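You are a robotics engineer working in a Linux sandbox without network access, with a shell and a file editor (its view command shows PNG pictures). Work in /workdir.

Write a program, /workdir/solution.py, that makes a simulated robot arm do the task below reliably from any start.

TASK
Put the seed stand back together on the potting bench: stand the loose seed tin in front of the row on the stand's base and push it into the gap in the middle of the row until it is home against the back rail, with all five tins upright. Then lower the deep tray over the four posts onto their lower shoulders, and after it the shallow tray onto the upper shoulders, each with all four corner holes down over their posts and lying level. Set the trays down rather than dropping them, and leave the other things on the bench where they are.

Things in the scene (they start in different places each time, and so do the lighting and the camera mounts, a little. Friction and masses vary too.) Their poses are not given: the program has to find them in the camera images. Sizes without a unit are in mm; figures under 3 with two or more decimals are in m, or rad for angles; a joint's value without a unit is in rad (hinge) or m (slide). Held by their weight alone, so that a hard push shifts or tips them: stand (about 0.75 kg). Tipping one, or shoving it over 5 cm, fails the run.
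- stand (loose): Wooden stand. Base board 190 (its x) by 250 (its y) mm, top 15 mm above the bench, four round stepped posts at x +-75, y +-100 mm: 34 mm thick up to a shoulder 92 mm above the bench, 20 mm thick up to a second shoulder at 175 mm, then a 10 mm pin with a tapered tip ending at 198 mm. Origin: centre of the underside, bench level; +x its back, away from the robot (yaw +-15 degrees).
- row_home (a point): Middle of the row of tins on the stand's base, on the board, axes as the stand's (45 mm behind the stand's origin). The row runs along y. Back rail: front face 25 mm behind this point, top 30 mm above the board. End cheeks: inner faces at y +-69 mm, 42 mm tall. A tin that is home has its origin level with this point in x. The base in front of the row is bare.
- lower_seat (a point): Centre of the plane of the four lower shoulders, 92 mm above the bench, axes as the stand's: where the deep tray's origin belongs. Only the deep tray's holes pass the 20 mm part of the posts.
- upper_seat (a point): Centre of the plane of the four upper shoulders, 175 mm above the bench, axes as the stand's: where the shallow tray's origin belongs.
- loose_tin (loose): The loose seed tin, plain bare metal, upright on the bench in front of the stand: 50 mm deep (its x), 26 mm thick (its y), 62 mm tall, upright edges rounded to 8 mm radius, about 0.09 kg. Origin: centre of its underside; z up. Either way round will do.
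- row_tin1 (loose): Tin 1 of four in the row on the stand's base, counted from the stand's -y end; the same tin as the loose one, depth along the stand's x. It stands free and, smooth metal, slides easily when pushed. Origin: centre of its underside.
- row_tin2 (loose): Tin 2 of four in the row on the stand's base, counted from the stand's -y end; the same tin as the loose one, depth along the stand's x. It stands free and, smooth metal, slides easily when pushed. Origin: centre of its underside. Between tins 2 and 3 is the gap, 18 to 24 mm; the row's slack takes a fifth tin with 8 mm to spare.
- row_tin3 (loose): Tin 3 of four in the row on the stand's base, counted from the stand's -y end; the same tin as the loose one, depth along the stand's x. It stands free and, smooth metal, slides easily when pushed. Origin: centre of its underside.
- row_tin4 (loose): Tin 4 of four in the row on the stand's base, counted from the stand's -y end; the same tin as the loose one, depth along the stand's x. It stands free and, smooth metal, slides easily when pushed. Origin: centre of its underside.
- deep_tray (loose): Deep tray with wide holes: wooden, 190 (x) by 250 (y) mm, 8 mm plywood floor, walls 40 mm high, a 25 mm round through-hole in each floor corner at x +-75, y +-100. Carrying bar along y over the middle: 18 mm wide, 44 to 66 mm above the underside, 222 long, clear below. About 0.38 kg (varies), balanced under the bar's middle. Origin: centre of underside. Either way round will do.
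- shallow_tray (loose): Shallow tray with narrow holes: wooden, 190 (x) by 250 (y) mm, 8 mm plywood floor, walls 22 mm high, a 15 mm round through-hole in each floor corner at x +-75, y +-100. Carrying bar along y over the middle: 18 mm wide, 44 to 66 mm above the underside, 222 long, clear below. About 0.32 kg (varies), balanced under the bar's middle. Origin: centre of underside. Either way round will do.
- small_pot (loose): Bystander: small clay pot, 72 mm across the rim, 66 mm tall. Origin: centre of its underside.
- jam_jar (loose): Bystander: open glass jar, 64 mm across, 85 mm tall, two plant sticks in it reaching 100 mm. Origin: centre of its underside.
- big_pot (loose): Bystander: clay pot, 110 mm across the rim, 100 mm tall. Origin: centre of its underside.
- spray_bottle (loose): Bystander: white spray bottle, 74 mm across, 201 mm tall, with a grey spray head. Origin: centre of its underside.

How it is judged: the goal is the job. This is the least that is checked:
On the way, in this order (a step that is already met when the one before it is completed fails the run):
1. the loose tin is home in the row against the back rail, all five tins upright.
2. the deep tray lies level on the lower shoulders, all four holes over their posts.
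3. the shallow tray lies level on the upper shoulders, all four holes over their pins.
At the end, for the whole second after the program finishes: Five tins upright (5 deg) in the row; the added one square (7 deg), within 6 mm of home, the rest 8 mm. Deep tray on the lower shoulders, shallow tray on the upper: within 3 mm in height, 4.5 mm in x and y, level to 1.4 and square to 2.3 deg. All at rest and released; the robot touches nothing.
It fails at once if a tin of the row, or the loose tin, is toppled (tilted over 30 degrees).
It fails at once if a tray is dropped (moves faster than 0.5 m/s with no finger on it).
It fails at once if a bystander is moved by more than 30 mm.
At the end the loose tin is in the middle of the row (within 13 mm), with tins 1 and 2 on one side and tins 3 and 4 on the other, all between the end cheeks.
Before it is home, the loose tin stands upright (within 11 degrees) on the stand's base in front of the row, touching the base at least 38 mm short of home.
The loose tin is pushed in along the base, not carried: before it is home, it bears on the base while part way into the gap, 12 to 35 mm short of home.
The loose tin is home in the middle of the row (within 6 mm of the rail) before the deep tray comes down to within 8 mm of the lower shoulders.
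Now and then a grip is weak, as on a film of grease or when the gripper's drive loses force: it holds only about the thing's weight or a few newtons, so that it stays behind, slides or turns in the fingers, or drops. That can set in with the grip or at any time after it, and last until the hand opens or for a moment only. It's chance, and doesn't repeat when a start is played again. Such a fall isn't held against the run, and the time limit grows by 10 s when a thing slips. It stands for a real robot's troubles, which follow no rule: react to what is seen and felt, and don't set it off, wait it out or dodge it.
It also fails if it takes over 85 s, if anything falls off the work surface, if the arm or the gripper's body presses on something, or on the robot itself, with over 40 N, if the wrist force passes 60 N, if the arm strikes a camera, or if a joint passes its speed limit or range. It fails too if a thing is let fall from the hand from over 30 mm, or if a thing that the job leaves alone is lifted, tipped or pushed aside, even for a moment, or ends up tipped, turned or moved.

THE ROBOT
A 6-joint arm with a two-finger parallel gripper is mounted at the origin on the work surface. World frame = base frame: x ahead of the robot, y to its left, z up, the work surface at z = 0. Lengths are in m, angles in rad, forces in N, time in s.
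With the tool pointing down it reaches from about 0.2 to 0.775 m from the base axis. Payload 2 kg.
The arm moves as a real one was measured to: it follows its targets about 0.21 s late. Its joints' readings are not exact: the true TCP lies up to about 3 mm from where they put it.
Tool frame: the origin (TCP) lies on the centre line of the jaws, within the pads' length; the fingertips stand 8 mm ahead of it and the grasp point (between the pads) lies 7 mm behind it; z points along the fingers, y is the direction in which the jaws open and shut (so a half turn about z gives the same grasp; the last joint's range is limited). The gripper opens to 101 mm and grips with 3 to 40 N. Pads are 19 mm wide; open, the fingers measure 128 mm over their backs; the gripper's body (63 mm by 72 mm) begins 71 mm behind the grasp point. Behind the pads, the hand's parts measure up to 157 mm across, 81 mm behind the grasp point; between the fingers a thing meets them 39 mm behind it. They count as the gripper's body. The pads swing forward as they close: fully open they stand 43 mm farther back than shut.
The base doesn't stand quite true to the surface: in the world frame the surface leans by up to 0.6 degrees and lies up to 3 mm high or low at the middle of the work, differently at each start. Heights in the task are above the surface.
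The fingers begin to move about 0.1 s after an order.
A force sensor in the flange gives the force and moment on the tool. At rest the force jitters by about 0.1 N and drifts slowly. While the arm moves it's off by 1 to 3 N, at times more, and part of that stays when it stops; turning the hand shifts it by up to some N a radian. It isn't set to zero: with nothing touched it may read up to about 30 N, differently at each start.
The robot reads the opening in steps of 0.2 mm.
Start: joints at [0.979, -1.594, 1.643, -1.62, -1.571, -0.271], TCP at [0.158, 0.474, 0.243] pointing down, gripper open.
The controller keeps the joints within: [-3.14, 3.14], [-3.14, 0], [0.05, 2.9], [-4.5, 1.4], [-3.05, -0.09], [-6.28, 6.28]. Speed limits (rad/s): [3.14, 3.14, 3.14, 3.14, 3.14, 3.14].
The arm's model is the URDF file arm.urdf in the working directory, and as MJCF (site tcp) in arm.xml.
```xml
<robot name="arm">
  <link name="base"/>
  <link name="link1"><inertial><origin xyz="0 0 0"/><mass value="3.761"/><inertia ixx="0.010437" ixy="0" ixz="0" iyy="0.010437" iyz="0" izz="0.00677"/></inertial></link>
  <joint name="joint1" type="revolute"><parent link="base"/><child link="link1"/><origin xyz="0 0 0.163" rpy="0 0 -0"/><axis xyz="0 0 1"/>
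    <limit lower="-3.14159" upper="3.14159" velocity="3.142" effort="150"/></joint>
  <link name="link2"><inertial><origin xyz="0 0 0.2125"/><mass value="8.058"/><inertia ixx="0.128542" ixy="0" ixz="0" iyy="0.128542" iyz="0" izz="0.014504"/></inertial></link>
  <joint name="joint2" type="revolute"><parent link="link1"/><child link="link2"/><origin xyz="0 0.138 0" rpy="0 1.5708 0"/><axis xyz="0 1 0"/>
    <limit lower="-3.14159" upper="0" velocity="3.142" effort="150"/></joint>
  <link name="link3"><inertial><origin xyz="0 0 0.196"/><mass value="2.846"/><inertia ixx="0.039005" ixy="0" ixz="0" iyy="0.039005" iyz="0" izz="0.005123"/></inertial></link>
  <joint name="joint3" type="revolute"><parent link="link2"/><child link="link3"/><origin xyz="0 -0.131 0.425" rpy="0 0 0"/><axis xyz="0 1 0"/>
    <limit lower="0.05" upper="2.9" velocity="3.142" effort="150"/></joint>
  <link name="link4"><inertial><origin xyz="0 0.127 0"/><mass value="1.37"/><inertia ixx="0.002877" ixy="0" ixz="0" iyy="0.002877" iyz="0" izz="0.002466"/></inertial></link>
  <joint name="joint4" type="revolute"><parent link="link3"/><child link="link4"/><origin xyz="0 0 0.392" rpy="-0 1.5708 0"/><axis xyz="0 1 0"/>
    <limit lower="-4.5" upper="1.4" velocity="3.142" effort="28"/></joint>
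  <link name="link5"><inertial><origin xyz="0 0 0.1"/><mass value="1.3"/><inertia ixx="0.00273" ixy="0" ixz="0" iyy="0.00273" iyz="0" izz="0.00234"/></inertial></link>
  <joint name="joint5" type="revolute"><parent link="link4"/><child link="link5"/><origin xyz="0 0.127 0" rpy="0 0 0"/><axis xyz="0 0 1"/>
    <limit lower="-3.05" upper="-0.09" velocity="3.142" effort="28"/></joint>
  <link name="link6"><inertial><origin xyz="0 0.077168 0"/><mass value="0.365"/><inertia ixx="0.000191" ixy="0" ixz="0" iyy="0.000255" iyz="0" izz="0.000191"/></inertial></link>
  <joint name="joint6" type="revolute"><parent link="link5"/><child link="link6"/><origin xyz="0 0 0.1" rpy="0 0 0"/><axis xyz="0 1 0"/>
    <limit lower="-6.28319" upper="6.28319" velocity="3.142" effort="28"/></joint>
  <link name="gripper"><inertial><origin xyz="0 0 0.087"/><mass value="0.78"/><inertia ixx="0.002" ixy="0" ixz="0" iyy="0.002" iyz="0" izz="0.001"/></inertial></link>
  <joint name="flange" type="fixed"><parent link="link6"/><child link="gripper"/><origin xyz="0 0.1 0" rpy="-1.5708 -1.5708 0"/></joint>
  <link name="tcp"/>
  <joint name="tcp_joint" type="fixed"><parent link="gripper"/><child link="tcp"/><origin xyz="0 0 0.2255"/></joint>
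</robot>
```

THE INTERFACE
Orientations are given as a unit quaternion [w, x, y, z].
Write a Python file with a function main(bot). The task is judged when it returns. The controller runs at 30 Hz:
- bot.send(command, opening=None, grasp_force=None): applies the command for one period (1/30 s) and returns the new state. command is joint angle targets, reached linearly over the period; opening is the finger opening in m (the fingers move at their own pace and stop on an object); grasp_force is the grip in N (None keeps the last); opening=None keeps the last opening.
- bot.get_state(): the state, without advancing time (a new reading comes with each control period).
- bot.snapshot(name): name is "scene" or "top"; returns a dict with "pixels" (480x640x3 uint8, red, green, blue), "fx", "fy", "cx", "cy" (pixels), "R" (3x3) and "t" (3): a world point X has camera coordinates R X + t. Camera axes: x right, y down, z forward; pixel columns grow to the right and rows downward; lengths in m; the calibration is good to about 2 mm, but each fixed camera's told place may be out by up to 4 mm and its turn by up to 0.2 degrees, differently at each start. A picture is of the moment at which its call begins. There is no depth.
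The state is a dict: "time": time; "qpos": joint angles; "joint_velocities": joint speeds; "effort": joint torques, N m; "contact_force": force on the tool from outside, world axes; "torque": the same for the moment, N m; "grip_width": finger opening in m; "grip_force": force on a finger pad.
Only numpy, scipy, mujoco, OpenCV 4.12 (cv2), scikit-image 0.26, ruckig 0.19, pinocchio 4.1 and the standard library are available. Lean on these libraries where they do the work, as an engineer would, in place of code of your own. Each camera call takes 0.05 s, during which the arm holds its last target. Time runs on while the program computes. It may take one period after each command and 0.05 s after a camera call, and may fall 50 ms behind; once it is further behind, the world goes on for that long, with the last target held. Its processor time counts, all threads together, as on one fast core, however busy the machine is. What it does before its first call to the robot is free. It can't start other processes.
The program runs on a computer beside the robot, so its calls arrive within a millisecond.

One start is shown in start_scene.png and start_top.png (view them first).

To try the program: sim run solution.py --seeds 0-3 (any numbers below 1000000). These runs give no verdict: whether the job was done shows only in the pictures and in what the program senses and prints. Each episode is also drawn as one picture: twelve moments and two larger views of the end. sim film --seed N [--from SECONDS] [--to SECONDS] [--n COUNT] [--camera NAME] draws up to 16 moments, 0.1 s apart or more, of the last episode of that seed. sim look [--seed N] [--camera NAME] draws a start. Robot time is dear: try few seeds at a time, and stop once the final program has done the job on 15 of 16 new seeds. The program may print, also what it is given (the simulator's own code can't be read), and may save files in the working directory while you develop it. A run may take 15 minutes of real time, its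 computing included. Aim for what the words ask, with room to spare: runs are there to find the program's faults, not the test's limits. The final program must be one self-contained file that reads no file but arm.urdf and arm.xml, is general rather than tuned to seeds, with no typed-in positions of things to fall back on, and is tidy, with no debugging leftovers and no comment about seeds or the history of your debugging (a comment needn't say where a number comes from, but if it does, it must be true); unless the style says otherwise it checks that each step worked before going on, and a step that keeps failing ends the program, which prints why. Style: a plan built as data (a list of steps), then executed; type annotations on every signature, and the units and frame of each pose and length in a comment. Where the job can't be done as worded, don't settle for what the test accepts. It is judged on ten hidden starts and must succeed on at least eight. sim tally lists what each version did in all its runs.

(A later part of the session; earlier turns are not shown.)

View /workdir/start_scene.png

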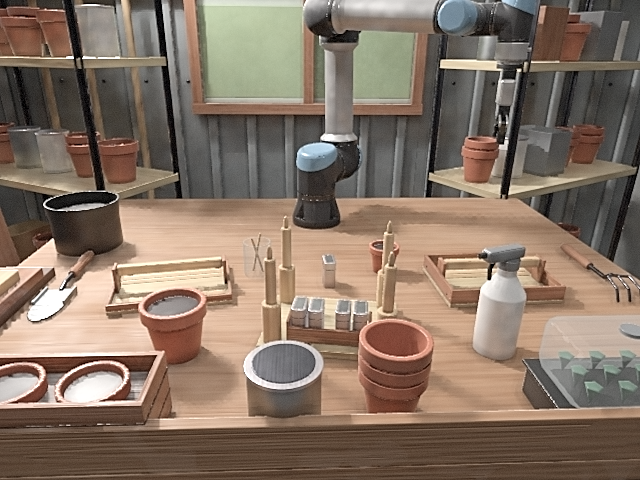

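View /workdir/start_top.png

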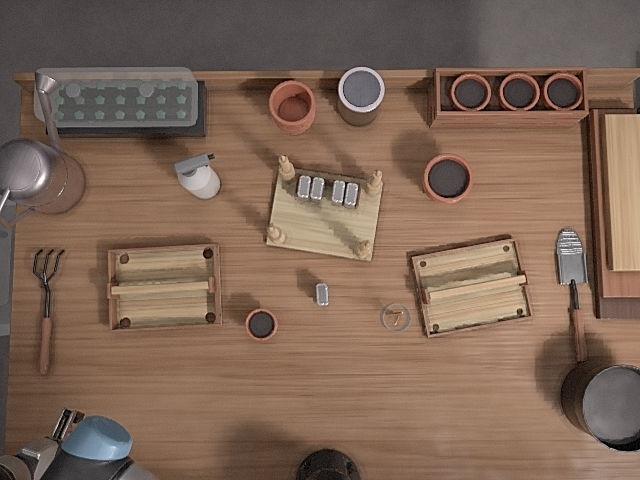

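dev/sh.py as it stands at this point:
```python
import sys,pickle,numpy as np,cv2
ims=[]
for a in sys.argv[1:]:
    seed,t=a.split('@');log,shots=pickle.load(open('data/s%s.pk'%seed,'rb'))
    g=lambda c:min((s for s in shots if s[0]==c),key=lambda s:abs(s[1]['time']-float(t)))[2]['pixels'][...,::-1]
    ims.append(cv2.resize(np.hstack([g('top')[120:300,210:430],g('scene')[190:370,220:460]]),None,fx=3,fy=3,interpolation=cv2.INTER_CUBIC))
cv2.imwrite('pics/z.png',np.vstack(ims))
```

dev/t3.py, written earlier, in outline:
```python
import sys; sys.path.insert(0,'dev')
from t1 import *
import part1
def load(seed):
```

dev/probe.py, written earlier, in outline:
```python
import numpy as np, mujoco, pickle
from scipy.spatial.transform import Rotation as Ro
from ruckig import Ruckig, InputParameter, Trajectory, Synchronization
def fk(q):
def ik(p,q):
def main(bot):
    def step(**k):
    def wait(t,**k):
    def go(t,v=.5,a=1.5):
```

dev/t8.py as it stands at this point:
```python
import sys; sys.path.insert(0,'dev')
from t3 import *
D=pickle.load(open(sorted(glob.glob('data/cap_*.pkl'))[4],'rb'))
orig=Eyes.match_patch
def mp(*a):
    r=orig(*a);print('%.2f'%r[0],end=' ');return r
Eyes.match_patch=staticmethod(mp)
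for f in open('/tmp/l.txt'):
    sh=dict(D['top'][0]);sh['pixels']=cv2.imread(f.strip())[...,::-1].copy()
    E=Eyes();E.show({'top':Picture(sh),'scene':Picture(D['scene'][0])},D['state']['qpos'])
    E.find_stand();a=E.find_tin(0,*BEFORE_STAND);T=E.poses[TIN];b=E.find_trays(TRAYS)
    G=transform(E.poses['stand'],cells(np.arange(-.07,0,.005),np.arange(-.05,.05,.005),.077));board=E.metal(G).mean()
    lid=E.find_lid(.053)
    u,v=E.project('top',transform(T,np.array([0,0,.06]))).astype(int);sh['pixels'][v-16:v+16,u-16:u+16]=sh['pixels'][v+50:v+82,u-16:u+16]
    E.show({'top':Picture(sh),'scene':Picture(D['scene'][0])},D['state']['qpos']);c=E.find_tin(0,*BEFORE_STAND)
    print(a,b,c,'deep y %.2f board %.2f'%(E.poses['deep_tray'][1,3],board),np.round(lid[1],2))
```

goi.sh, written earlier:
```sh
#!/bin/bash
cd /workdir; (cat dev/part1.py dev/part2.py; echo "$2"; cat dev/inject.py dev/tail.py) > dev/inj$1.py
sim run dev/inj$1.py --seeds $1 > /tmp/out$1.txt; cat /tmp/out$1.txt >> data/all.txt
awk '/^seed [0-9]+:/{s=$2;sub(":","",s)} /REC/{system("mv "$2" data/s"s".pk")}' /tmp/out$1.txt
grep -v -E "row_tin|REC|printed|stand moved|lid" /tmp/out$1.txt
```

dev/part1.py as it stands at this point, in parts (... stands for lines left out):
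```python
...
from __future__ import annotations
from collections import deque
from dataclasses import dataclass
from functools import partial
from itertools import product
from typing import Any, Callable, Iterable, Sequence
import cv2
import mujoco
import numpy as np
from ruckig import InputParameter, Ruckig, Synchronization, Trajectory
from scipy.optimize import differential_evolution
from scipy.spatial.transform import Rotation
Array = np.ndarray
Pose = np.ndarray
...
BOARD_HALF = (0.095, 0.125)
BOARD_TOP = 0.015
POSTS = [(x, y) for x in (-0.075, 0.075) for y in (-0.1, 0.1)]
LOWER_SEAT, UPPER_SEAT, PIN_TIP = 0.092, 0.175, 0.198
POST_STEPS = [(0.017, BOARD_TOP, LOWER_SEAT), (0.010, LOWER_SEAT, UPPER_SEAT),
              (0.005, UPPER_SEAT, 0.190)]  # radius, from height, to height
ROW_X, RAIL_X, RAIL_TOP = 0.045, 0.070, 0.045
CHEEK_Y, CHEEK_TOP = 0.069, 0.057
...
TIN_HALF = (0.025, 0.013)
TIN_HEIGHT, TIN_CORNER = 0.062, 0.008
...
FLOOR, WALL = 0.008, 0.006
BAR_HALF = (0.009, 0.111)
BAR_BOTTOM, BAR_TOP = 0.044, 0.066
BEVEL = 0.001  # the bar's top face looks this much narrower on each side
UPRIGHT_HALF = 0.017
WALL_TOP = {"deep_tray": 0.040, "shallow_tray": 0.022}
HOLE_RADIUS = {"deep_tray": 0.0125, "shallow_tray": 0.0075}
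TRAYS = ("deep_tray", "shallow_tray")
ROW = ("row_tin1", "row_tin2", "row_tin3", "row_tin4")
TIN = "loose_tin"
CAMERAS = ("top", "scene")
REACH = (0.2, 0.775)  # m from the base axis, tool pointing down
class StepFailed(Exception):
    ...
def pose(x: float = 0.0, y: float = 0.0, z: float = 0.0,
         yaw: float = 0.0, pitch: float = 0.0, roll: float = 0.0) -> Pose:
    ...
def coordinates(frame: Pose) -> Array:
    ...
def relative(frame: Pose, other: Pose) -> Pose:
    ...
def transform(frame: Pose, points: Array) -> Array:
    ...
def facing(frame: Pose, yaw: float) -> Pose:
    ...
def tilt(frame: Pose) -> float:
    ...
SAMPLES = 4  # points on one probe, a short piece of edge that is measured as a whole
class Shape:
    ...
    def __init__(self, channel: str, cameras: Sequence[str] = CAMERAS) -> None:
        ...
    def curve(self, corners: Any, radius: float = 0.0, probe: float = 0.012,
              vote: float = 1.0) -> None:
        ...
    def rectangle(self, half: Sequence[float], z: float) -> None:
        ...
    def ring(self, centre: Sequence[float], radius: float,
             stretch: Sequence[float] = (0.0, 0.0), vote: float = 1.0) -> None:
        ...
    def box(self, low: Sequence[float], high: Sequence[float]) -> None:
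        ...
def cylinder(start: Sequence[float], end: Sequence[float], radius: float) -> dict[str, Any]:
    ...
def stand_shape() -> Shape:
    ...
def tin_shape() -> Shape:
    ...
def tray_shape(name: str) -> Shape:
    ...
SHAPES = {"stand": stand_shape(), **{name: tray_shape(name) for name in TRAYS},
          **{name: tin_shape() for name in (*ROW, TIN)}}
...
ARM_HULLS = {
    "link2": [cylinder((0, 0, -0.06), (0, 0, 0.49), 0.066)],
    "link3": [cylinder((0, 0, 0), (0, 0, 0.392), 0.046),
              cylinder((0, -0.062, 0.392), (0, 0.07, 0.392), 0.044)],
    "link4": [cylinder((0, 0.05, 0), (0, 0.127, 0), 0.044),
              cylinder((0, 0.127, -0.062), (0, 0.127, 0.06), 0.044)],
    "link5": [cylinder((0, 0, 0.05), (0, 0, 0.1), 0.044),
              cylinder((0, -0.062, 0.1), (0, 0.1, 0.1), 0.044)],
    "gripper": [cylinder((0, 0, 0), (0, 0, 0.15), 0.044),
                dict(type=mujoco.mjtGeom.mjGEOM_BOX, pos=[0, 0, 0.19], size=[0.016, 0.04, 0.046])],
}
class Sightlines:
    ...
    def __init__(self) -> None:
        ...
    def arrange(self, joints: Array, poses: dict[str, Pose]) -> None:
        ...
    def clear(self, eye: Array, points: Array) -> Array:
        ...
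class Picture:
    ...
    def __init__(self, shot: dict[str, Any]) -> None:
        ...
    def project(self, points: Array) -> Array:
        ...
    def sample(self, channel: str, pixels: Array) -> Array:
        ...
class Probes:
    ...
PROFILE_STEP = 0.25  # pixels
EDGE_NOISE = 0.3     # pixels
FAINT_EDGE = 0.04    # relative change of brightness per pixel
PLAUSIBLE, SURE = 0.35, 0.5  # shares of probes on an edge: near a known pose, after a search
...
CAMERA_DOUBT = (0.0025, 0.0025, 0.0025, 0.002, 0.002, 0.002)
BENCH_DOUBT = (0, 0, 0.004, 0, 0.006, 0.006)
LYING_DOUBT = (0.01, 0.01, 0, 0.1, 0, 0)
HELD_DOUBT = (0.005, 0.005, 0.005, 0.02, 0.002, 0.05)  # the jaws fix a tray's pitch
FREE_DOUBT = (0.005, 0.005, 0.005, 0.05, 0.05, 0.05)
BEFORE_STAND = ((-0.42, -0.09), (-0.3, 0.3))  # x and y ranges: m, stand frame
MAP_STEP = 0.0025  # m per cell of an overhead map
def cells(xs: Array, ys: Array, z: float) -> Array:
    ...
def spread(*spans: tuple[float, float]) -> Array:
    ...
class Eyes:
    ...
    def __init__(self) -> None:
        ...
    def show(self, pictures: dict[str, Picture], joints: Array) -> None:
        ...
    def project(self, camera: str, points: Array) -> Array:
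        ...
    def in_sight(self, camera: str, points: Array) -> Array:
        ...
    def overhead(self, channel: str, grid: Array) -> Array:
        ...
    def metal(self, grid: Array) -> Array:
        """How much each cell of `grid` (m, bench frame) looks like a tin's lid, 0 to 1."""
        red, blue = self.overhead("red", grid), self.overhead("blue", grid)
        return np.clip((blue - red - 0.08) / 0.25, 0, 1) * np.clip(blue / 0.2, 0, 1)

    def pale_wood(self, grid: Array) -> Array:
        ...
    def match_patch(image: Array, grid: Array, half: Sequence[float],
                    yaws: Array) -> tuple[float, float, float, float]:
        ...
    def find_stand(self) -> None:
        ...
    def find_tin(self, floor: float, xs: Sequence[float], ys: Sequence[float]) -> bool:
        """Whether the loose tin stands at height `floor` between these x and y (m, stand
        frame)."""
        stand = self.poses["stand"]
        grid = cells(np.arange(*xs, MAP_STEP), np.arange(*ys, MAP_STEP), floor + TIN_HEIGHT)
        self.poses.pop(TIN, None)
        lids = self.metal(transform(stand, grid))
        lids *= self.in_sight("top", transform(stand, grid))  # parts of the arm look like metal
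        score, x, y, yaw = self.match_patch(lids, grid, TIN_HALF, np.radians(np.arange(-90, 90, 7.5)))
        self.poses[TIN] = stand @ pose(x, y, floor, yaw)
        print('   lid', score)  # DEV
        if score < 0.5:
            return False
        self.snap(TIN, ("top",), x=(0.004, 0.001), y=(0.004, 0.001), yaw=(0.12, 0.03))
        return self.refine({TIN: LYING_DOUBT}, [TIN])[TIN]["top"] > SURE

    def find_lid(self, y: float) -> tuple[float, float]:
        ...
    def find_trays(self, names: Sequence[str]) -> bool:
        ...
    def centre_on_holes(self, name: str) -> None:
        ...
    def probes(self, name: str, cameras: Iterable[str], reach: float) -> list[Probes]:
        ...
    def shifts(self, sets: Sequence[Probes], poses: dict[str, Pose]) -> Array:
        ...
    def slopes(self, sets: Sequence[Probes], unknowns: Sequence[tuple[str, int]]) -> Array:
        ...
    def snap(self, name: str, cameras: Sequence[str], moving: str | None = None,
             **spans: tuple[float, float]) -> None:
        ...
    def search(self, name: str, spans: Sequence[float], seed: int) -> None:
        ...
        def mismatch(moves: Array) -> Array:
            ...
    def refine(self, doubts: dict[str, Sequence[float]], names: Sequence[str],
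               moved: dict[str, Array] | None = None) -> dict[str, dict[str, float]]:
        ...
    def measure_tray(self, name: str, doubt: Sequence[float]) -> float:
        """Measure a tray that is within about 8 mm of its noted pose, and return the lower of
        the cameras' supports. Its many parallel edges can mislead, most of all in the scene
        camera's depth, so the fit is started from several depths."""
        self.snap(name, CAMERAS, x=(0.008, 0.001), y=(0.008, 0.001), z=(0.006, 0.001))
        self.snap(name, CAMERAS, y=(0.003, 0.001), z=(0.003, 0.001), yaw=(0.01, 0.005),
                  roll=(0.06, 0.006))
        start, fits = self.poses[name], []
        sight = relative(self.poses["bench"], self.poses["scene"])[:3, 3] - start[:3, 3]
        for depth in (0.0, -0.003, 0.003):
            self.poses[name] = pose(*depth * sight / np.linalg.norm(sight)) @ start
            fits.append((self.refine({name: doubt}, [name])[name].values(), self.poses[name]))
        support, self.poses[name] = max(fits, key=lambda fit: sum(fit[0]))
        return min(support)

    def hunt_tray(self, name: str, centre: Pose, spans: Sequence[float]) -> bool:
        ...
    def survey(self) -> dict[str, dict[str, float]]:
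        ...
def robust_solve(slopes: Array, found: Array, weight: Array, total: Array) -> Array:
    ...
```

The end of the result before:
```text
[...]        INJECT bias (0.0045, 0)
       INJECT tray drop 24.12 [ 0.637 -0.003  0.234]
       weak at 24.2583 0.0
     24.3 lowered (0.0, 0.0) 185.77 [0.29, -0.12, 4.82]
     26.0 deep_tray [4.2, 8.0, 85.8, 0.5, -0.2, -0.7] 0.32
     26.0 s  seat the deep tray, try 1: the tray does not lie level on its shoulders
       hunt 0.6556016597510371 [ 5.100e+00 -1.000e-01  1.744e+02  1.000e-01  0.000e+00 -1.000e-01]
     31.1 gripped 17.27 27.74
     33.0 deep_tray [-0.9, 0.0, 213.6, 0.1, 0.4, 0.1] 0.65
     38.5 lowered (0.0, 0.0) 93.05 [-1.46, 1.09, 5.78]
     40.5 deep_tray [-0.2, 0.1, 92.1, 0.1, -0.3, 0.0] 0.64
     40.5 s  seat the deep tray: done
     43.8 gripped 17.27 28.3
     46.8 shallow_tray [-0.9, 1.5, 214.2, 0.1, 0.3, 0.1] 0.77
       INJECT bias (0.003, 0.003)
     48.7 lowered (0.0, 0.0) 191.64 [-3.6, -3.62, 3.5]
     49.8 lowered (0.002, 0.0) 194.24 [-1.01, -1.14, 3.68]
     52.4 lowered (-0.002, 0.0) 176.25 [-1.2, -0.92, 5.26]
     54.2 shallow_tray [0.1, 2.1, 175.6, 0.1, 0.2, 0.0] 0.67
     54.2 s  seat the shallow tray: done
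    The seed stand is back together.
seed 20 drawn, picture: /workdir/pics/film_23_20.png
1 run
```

```bash
cd /workdir; dev/goi.sh 21 "FAULTS=[('tray',lambda p:abs(p[1])<.31,'drop'),('tray',lambda p:abs(p[1])<.07,'drop')]; BIAS={}" | sed -n '1,2p;/push the tin home: done/,$p'
dev/goi.sh 22 "FAULTS=[('tray',lambda p:abs(p[1])<.2,'drop')]; BIAS={}" | sed -n '1,2p;/push the tin home: done/,$p'
```

```text
seed 21: ran (48.99 s, 0.92 s of it while the program computed)
  peaks (forces smoothed over 0.04 s; joint_speed as a share of its limit): {'wrist_N': 21.52, 'joint_speed': 0.43}
seed 22: ran (56.38 s, 0.88 s of it while the program computed)
  peaks (forces smoothed over 0.04 s; joint_speed as a share of its limit): {'wrist_N': 23.37, 'joint_speed': 0.61}
     20.5 s  push the tin home: done
     24.8 gripped 17.27 28.11
       INJECT tray drop 26.43 [0.537 0.2   0.271]
       weak at 26.5667 0.0
     26.9 s  seat the deep tray, try 1: it slipped out of the fingers
     29.0 found [534.7, 209.4, 0.0, 11.4, 0.0, 0.0]
     32.6 gripped 17.44 25.84
     35.2 deep_tray [-3.3, -2.3, 221.3, 0.6, 0.4, -3.4] 0.66
     36.0 deep_tray [-0.1, -0.0, 210.0, -0.1, -0.0, -0.0] 0.72
     41.4 lowered (0.0, 0.0) 93.05 [-2.13, 0.17, 4.92]
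     43.4 deep_tray [0.3, 0.2, 91.5, 0.1, -0.8, 0.1] 0.6
     43.4 s  seat the deep tray: done
     46.7 gripped 17.27 28.0
     49.6 shallow_tray [-3.7, 0.0, 214.2, 0.0, 0.2, 0.0] 0.69
     50.3 shallow_tray [0.1, -0.1, 210.0, 0.0, 0.0, 0.1] 0.73
     53.0 lowered (0.0, 0.0) 175.85 [-0.49, 0.01, 3.76]
     54.8 shallow_tray [0.1, 0.3, 175.1, -0.0, -0.1, 0.1] 0.6
     54.8 s  seat the shallow tray: done
    The seed stand is back together.
seed 22 drawn, picture: /workdir/pics/film_25_22.png
1 run
```

```bash
cd /workdir; cat /tmp/out21.txt; sim film --seed 22 --from 26.3 --to 35 --n 12 --camera top
```

```text
seed 21: ran (48.99 s, 0.92 s of it while the program computed)
  peaks (forces smoothed over 0.04 s; joint_speed as a share of its limit): {'wrist_N': 21.52, 'joint_speed': 0.43}
  printed:
       lid 0.7650034427642822
      0.0 bench [-0.0, -0.0, 3.8, 0.0, 0.3, -0.1] stand [652.7, 12.3, 0.0, -11.8, 0.0, 0.0] tin [433.2, 25.3, 0.0, -27.8, 0.0, 0.0]
      0.0 s  find the things on the bench: done
      4.3 gripped 25.45 26.74
      7.9 tin set [-17.0, 0.3, 15.4, -0.0, 0.0, 0.0] [1.0, 0.26, 1.37]
      9.1 stand moved [0.4, 0.1, 0.0, -0.0, 0.0, 0.0] [0.73, 0.76]
       lid 0.47642192244529724
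      9.1 s  stand the loose tin in front of the gap, try 1: the tin does not stand on the board
     11.2 stand moved [-0.2, -0.1, 0.0, -0.1, 0.0, 0.0] [0.8, 0.75]
       lid 0.5415196418762207
     14.8 gripped 25.45 27.39
     16.2 tin set [-17.0, 0.3, 16.0, 0.0, 0.0, 0.0] [0.63, -0.1, 1.44]
     17.5 stand moved [0.2, 0.1, 0.0, 0.1, 0.0, 0.0] [0.74, 0.75]
       lid 0.4978595972061157
     17.5 s  stand the loose tin in front of the gap, try 2: the tin does not stand on the board
     19.5 stand moved [-0.2, -0.0, 0.0, -0.1, 0.0, 0.0] [0.81, 0.74]
       lid 0.5499173998832703
     22.9 gripped 25.45 27.46
     24.4 tin set [-17.0, 0.3, 16.0, -0.0, 0.0, -0.0] [-0.35, 0.04, 0.44]
     25.6 stand moved [0.2, 0.0, 0.0, 0.1, 0.0, 0.0] [0.73, 0.74]
       lid 0.5079575181007385
     25.6 tin stands [-17.2, 5.4, 15.0, 0.8, 0.0, 0.0] gap 0.2 error 5.13
     25.6 s  stand the loose tin in front of the gap, try 3: the tin stands +5.2 mm off the gap's line, turned +1 degrees
     28.3 gripped 25.45 27.13
     29.8 tin set [-17.0, 0.2, 16.0, 0.0, 0.0, 0.0] [0.25, 0.15, 0.78]
     31.0 stand moved [-0.0, -0.0, 0.0, -0.0, 0.0, 0.0] [0.75, 0.74]
       lid 0.4123532176017761
     31.0 s  stand the loose tin in front of the gap, try 4: the tin does not stand on the board
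     33.0 stand moved [-0.1, 0.0, 0.0, -0.0, 0.0, 0.0] [0.82, 0.73]
       lid 0.5027998685836792
     36.5 gripped 25.45 27.11
     38.0 tin set [-17.0, 0.3, 16.0, 0.0, 0.0, 0.0] [-0.17, 0.28, 0.88]
     39.3 stand moved [0.1, 0.0, 0.0, 0.0, 0.0, 0.0] [0.76, 0.76]
       lid 0.43686243891716003
     39.3 s  stand the loose tin in front of the gap, try 5: the tin does not stand on the board
     41.3 stand moved [-0.1, -0.0, 0.0, -0.0, 0.0, 0.0] [0.81, 0.73]
       lid 0.5156040191650391
     44.8 gripped 25.45 26.99
     46.3 tin set [-17.0, 0.3, 16.0, 0.0, 0.0, -0.0] [0.19, 0.89, 1.34]
     47.5 stand moved [0.2, 0.0, 0.0, 0.0, 0.0, 0.0] [0.75, 0.75]
       lid 0.4252590239048004
     47.5 s  stand the loose tin in front of the gap, try 6: the tin does not stand on the board
    Giving up: could not stand the loose tin in front of the gap.
    REC data/run_9491643326.pk
seed 21 drawn, picture: /workdir/pics/film_24_21.png
1 run
picture: /workdir/pics/part_0_22.png
```

```bash
cd /workdir; python dev/sh.py 21@31 21@0
```

View /workdir/pics/z.png

View /workdir/pics/part_0_22.png

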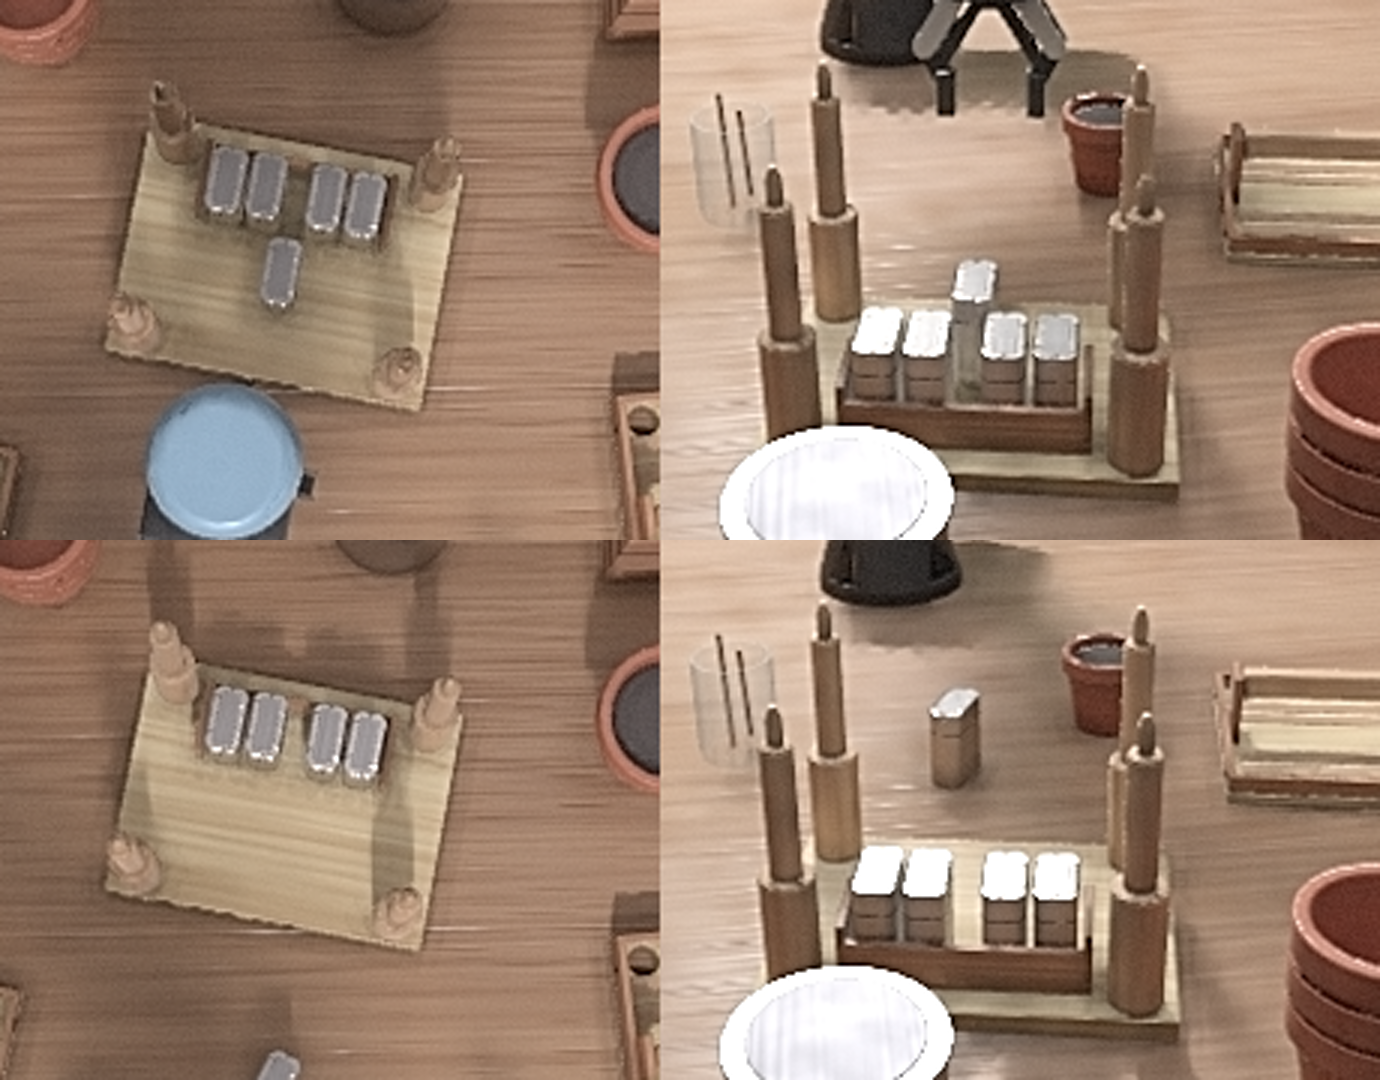

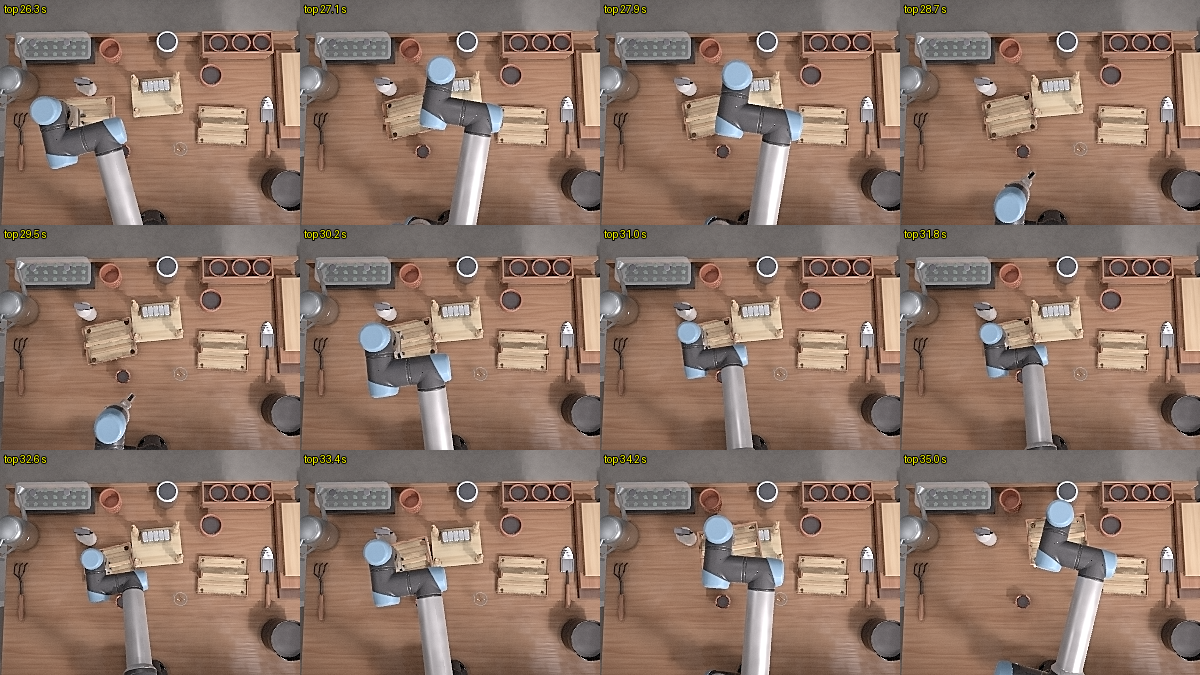

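```bash
cd /workdir; export OMP_NUM_THREADS=1 OPENBLAS_NUM_THREADS=1; python - <<'E'
s=open('dev/part1.py').read()
def rep(a,b):
    global s
    assert s.count(a)>=1,a
    s=s.replace(a,b)
rep('''        return np.clip((blue - red - 0.08) / 0.25, 0, 1) * np.clip(blue / 0.2, 0, 1)
''','''        grey, not_black = (blue - red - 0.08) / 0.25, (blue + 0.4) / 0.25
        return np.clip(grey, 0, 1) * np.clip(not_black, 0, 1)
''')
rep("        print('   lid', score)  # DEV\n","        self.lid = score  # DEV\n")
rep("        return min(support)\n","        self.sup = np.round(list(support), 2)  # DEV\n        return float(np.mean(list(support)))\n")
rep('''and return the lower of
        the cameras' supports.''','''and return the mean of
        the cameras' supports.''')
open('dev/part1.py','w').write(s)
E
cat > dev/t10.py <<'E'
import sys,re; sys.path.insert(0,'dev')
from t3 import *
import probe
orig=Eyes.match_patch;sc=[]
def mp(*a):
    r=orig(*a);sc.append(r[0]);return r
Eyes.match_patch=staticmethod(mp)
for f in sorted(glob.glob('data/s*.pk')):
    seed=re.findall(r'\d+',f)[0];S=load(seed);E=Eyes();show(E,S[0]);sc.clear();E.survey();P=dict(E.poses);o='%3s row %.2f tin %.2f |'%(seed,*sc)
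    s=show(E,S[1]);a=E.find_tin(BOARD_TOP,(-.125,.018),(-.1,.1));o+=' board %d %.2f'%(a,E.lid)
    a=E.find_tin(0,*BEFORE_STAND);o+=' none-on-bench %d %.2f'%(a,E.lid)
    show(E,S[0]);a=E.find_tin(BOARD_TOP,(-.125,.018),(-.1,.1));o+=' none-on-board %d %.2f |'%(a,E.lid)
    E.poses.pop(TIN)
    bk=[s for s in S if abs(probe.fk(s[0]['qpos'])[0][2]-.29)<.013 and probe.fk(s[0]['qpos'])[0][0]>.35 and probe.fk(s[0]['qpos'])[0][0]<.5]
    if len(bk)>=2:
        for s,n,z in((bk[-2],'deep_tray',.092),(bk[-1],'shallow_tray',.175)):
            show(E,s);E.poses[n]=E.poses['stand']@pose(z=z);E.refine({'stand':LYING_DOUBT},['stand']);E.measure_tray(n,FREE_DOUBT);o+=' %s'%E.sup.tolist()
        show(E,bk[-2]);E.poses['shallow_tray']=E.poses['stand']@pose(z=.175);E.measure_tray('shallow_tray',FREE_DOUBT);o+=' false %s'%E.sup.tolist();E.poses.pop('shallow_tray')
        show(E,bk[-1]);E.poses['deep_tray']=E.poses['stand']@pose(z=.092);E.measure_tray('deep_tray',FREE_DOUBT);o+=' covered %s'%E.sup.tolist()
    print(o)
E
python dev/t10.py; python dev/t8.py
```

```text
  0 row 0.71 tin 0.92 | board 1 0.73 none-on-bench 1 0.60 none-on-board 0 0.10 |
  1 row 0.73 tin 0.90 | board 1 0.83 none-on-bench 0 0.67 none-on-board 0 0.10 | [0.67, 0.63] [0.7, 0.58] false [0.48, 0.24] covered [0.3, 0.62]
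 13 row 0.72 tin 0.87 | board 1 0.78 none-on-bench 0 0.22 none-on-board 0 0.11 | [0.6, 0.77] [0.64, 0.7] false [0.46, 0.25] covered [0.37, 0.63]
 14 row 0.66 tin 0.91 | board 1 0.74 none-on-bench 0 0.65 none-on-board 0 0.17 | [0.55, 0.74] [0.6, 0.76] false [0.43, 0.23] covered [0.35, 0.58]
 15 row 0.67 tin 0.88 | board 1 0.69 none-on-bench 0 0.21 none-on-board 0 0.11 | [0.62, 0.77] [0.7, 0.62] false [0.38, 0.29] covered [0.33, 0.59]
 16 row 0.69 tin 0.88 | board 1 0.78 none-on-bench 0 0.45 none-on-board 0 0.13 | [0.63, 0.76] [0.63, 0.7] false [0.44, 0.37] covered [0.28, 0.72]
 17 row 0.69 tin 0.86 | board 1 0.71 none-on-bench 0 0.30 none-on-board 0 0.15 | [0.49, 0.78] [0.56, 0.78] false [0.38, 0.24] covered [0.31, 0.64]
 18 row 0.75 tin 0.88 | board 0 0.19 none-on-bench 1 0.87 none-on-board 0 0.05 | [0.71, 0.66] [0.65, 0.67] false [0.52, 0.28] covered [0.54, 0.55]
  2 row 0.67 tin 0.93 | board 1 0.68 none-on-bench 0 0.55 none-on-board 0 0.17 | [0.7, 0.67] [0.65, 0.8] false [0.37, 0.29] covered [0.46, 0.68]
 20 row 0.69 tin 0.83 | board 1 0.76 none-on-bench 0 0.16 none-on-board 0 0.08 | [0.64, 0.68] [0.68, 0.67] false [0.36, 0.38] covered [0.35, 0.6]
 21 row 0.67 tin 0.81 | board 1 0.72 none-on-bench 0 0.04 none-on-board 0 0.05 |
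0.71 0.88 0.45 True True False deep y 0.35 board 0.00 0.98
0.69 0.89 0.22 True True False deep y 0.34 board 0.10 0.99
0.70 0.91 0.30 True True False deep y -0.37 board 0.00 0.98
0.71 0.87 0.53 True True False deep y 0.37 board 0.02 0.98
0.65 0.90 0.66 True True False deep y 0.34 board 0.09 0.99
0.66 0.87 0.32 True True False deep y 0.35 board 0.04 0.98
0.69 0.87 0.55 True True False deep y 0.33 board 0.01 0.98
0.68 0.86 0.31 True True False deep y 0.35 board 0.11 0.98
0.74 0.86 0.49 True True False deep y 0.32 board 0.01 0.97
0.72 0.88 0.47 True True False deep y 0.37 board 0.08 0.99
0.70 0.82 0.16 True True False deep y -0.36 board 0.01 0.94
0.68 0.85 0.08 True True False deep y -0.36 board 0.02 0.95
0.76 0.20 0.20 False True False deep y 0.34 board 0.90 1.0
0.72 0.87 0.55 True True False deep y 0.32 board 0.07 0.97
0.71 0.88 0.56 True True False deep y 0.35 board 0.00 0.98
0.68 0.82 0.39 True True False deep y -0.37 board 0.00 0.92
Traceback (most recent call last):
  File "/workdir/dev/t10.py", line 9, in <module>
    seed=re.findall(r'\d+',f)[0];S=load(seed);E=Eyes();show(E,S[0]);sc.clear();E.survey();P=dict(E.poses);o='%3s row %.2f tin %.2f |'%(seed,*sc)
                                                                               ~~~~~~~~^^
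  File "/workdir/dev/part1.py", line 644, in survey
    raise StepFailed("no tin stands in front of the stand")
part1.StepFailed: no tin stands in front of the stand
```

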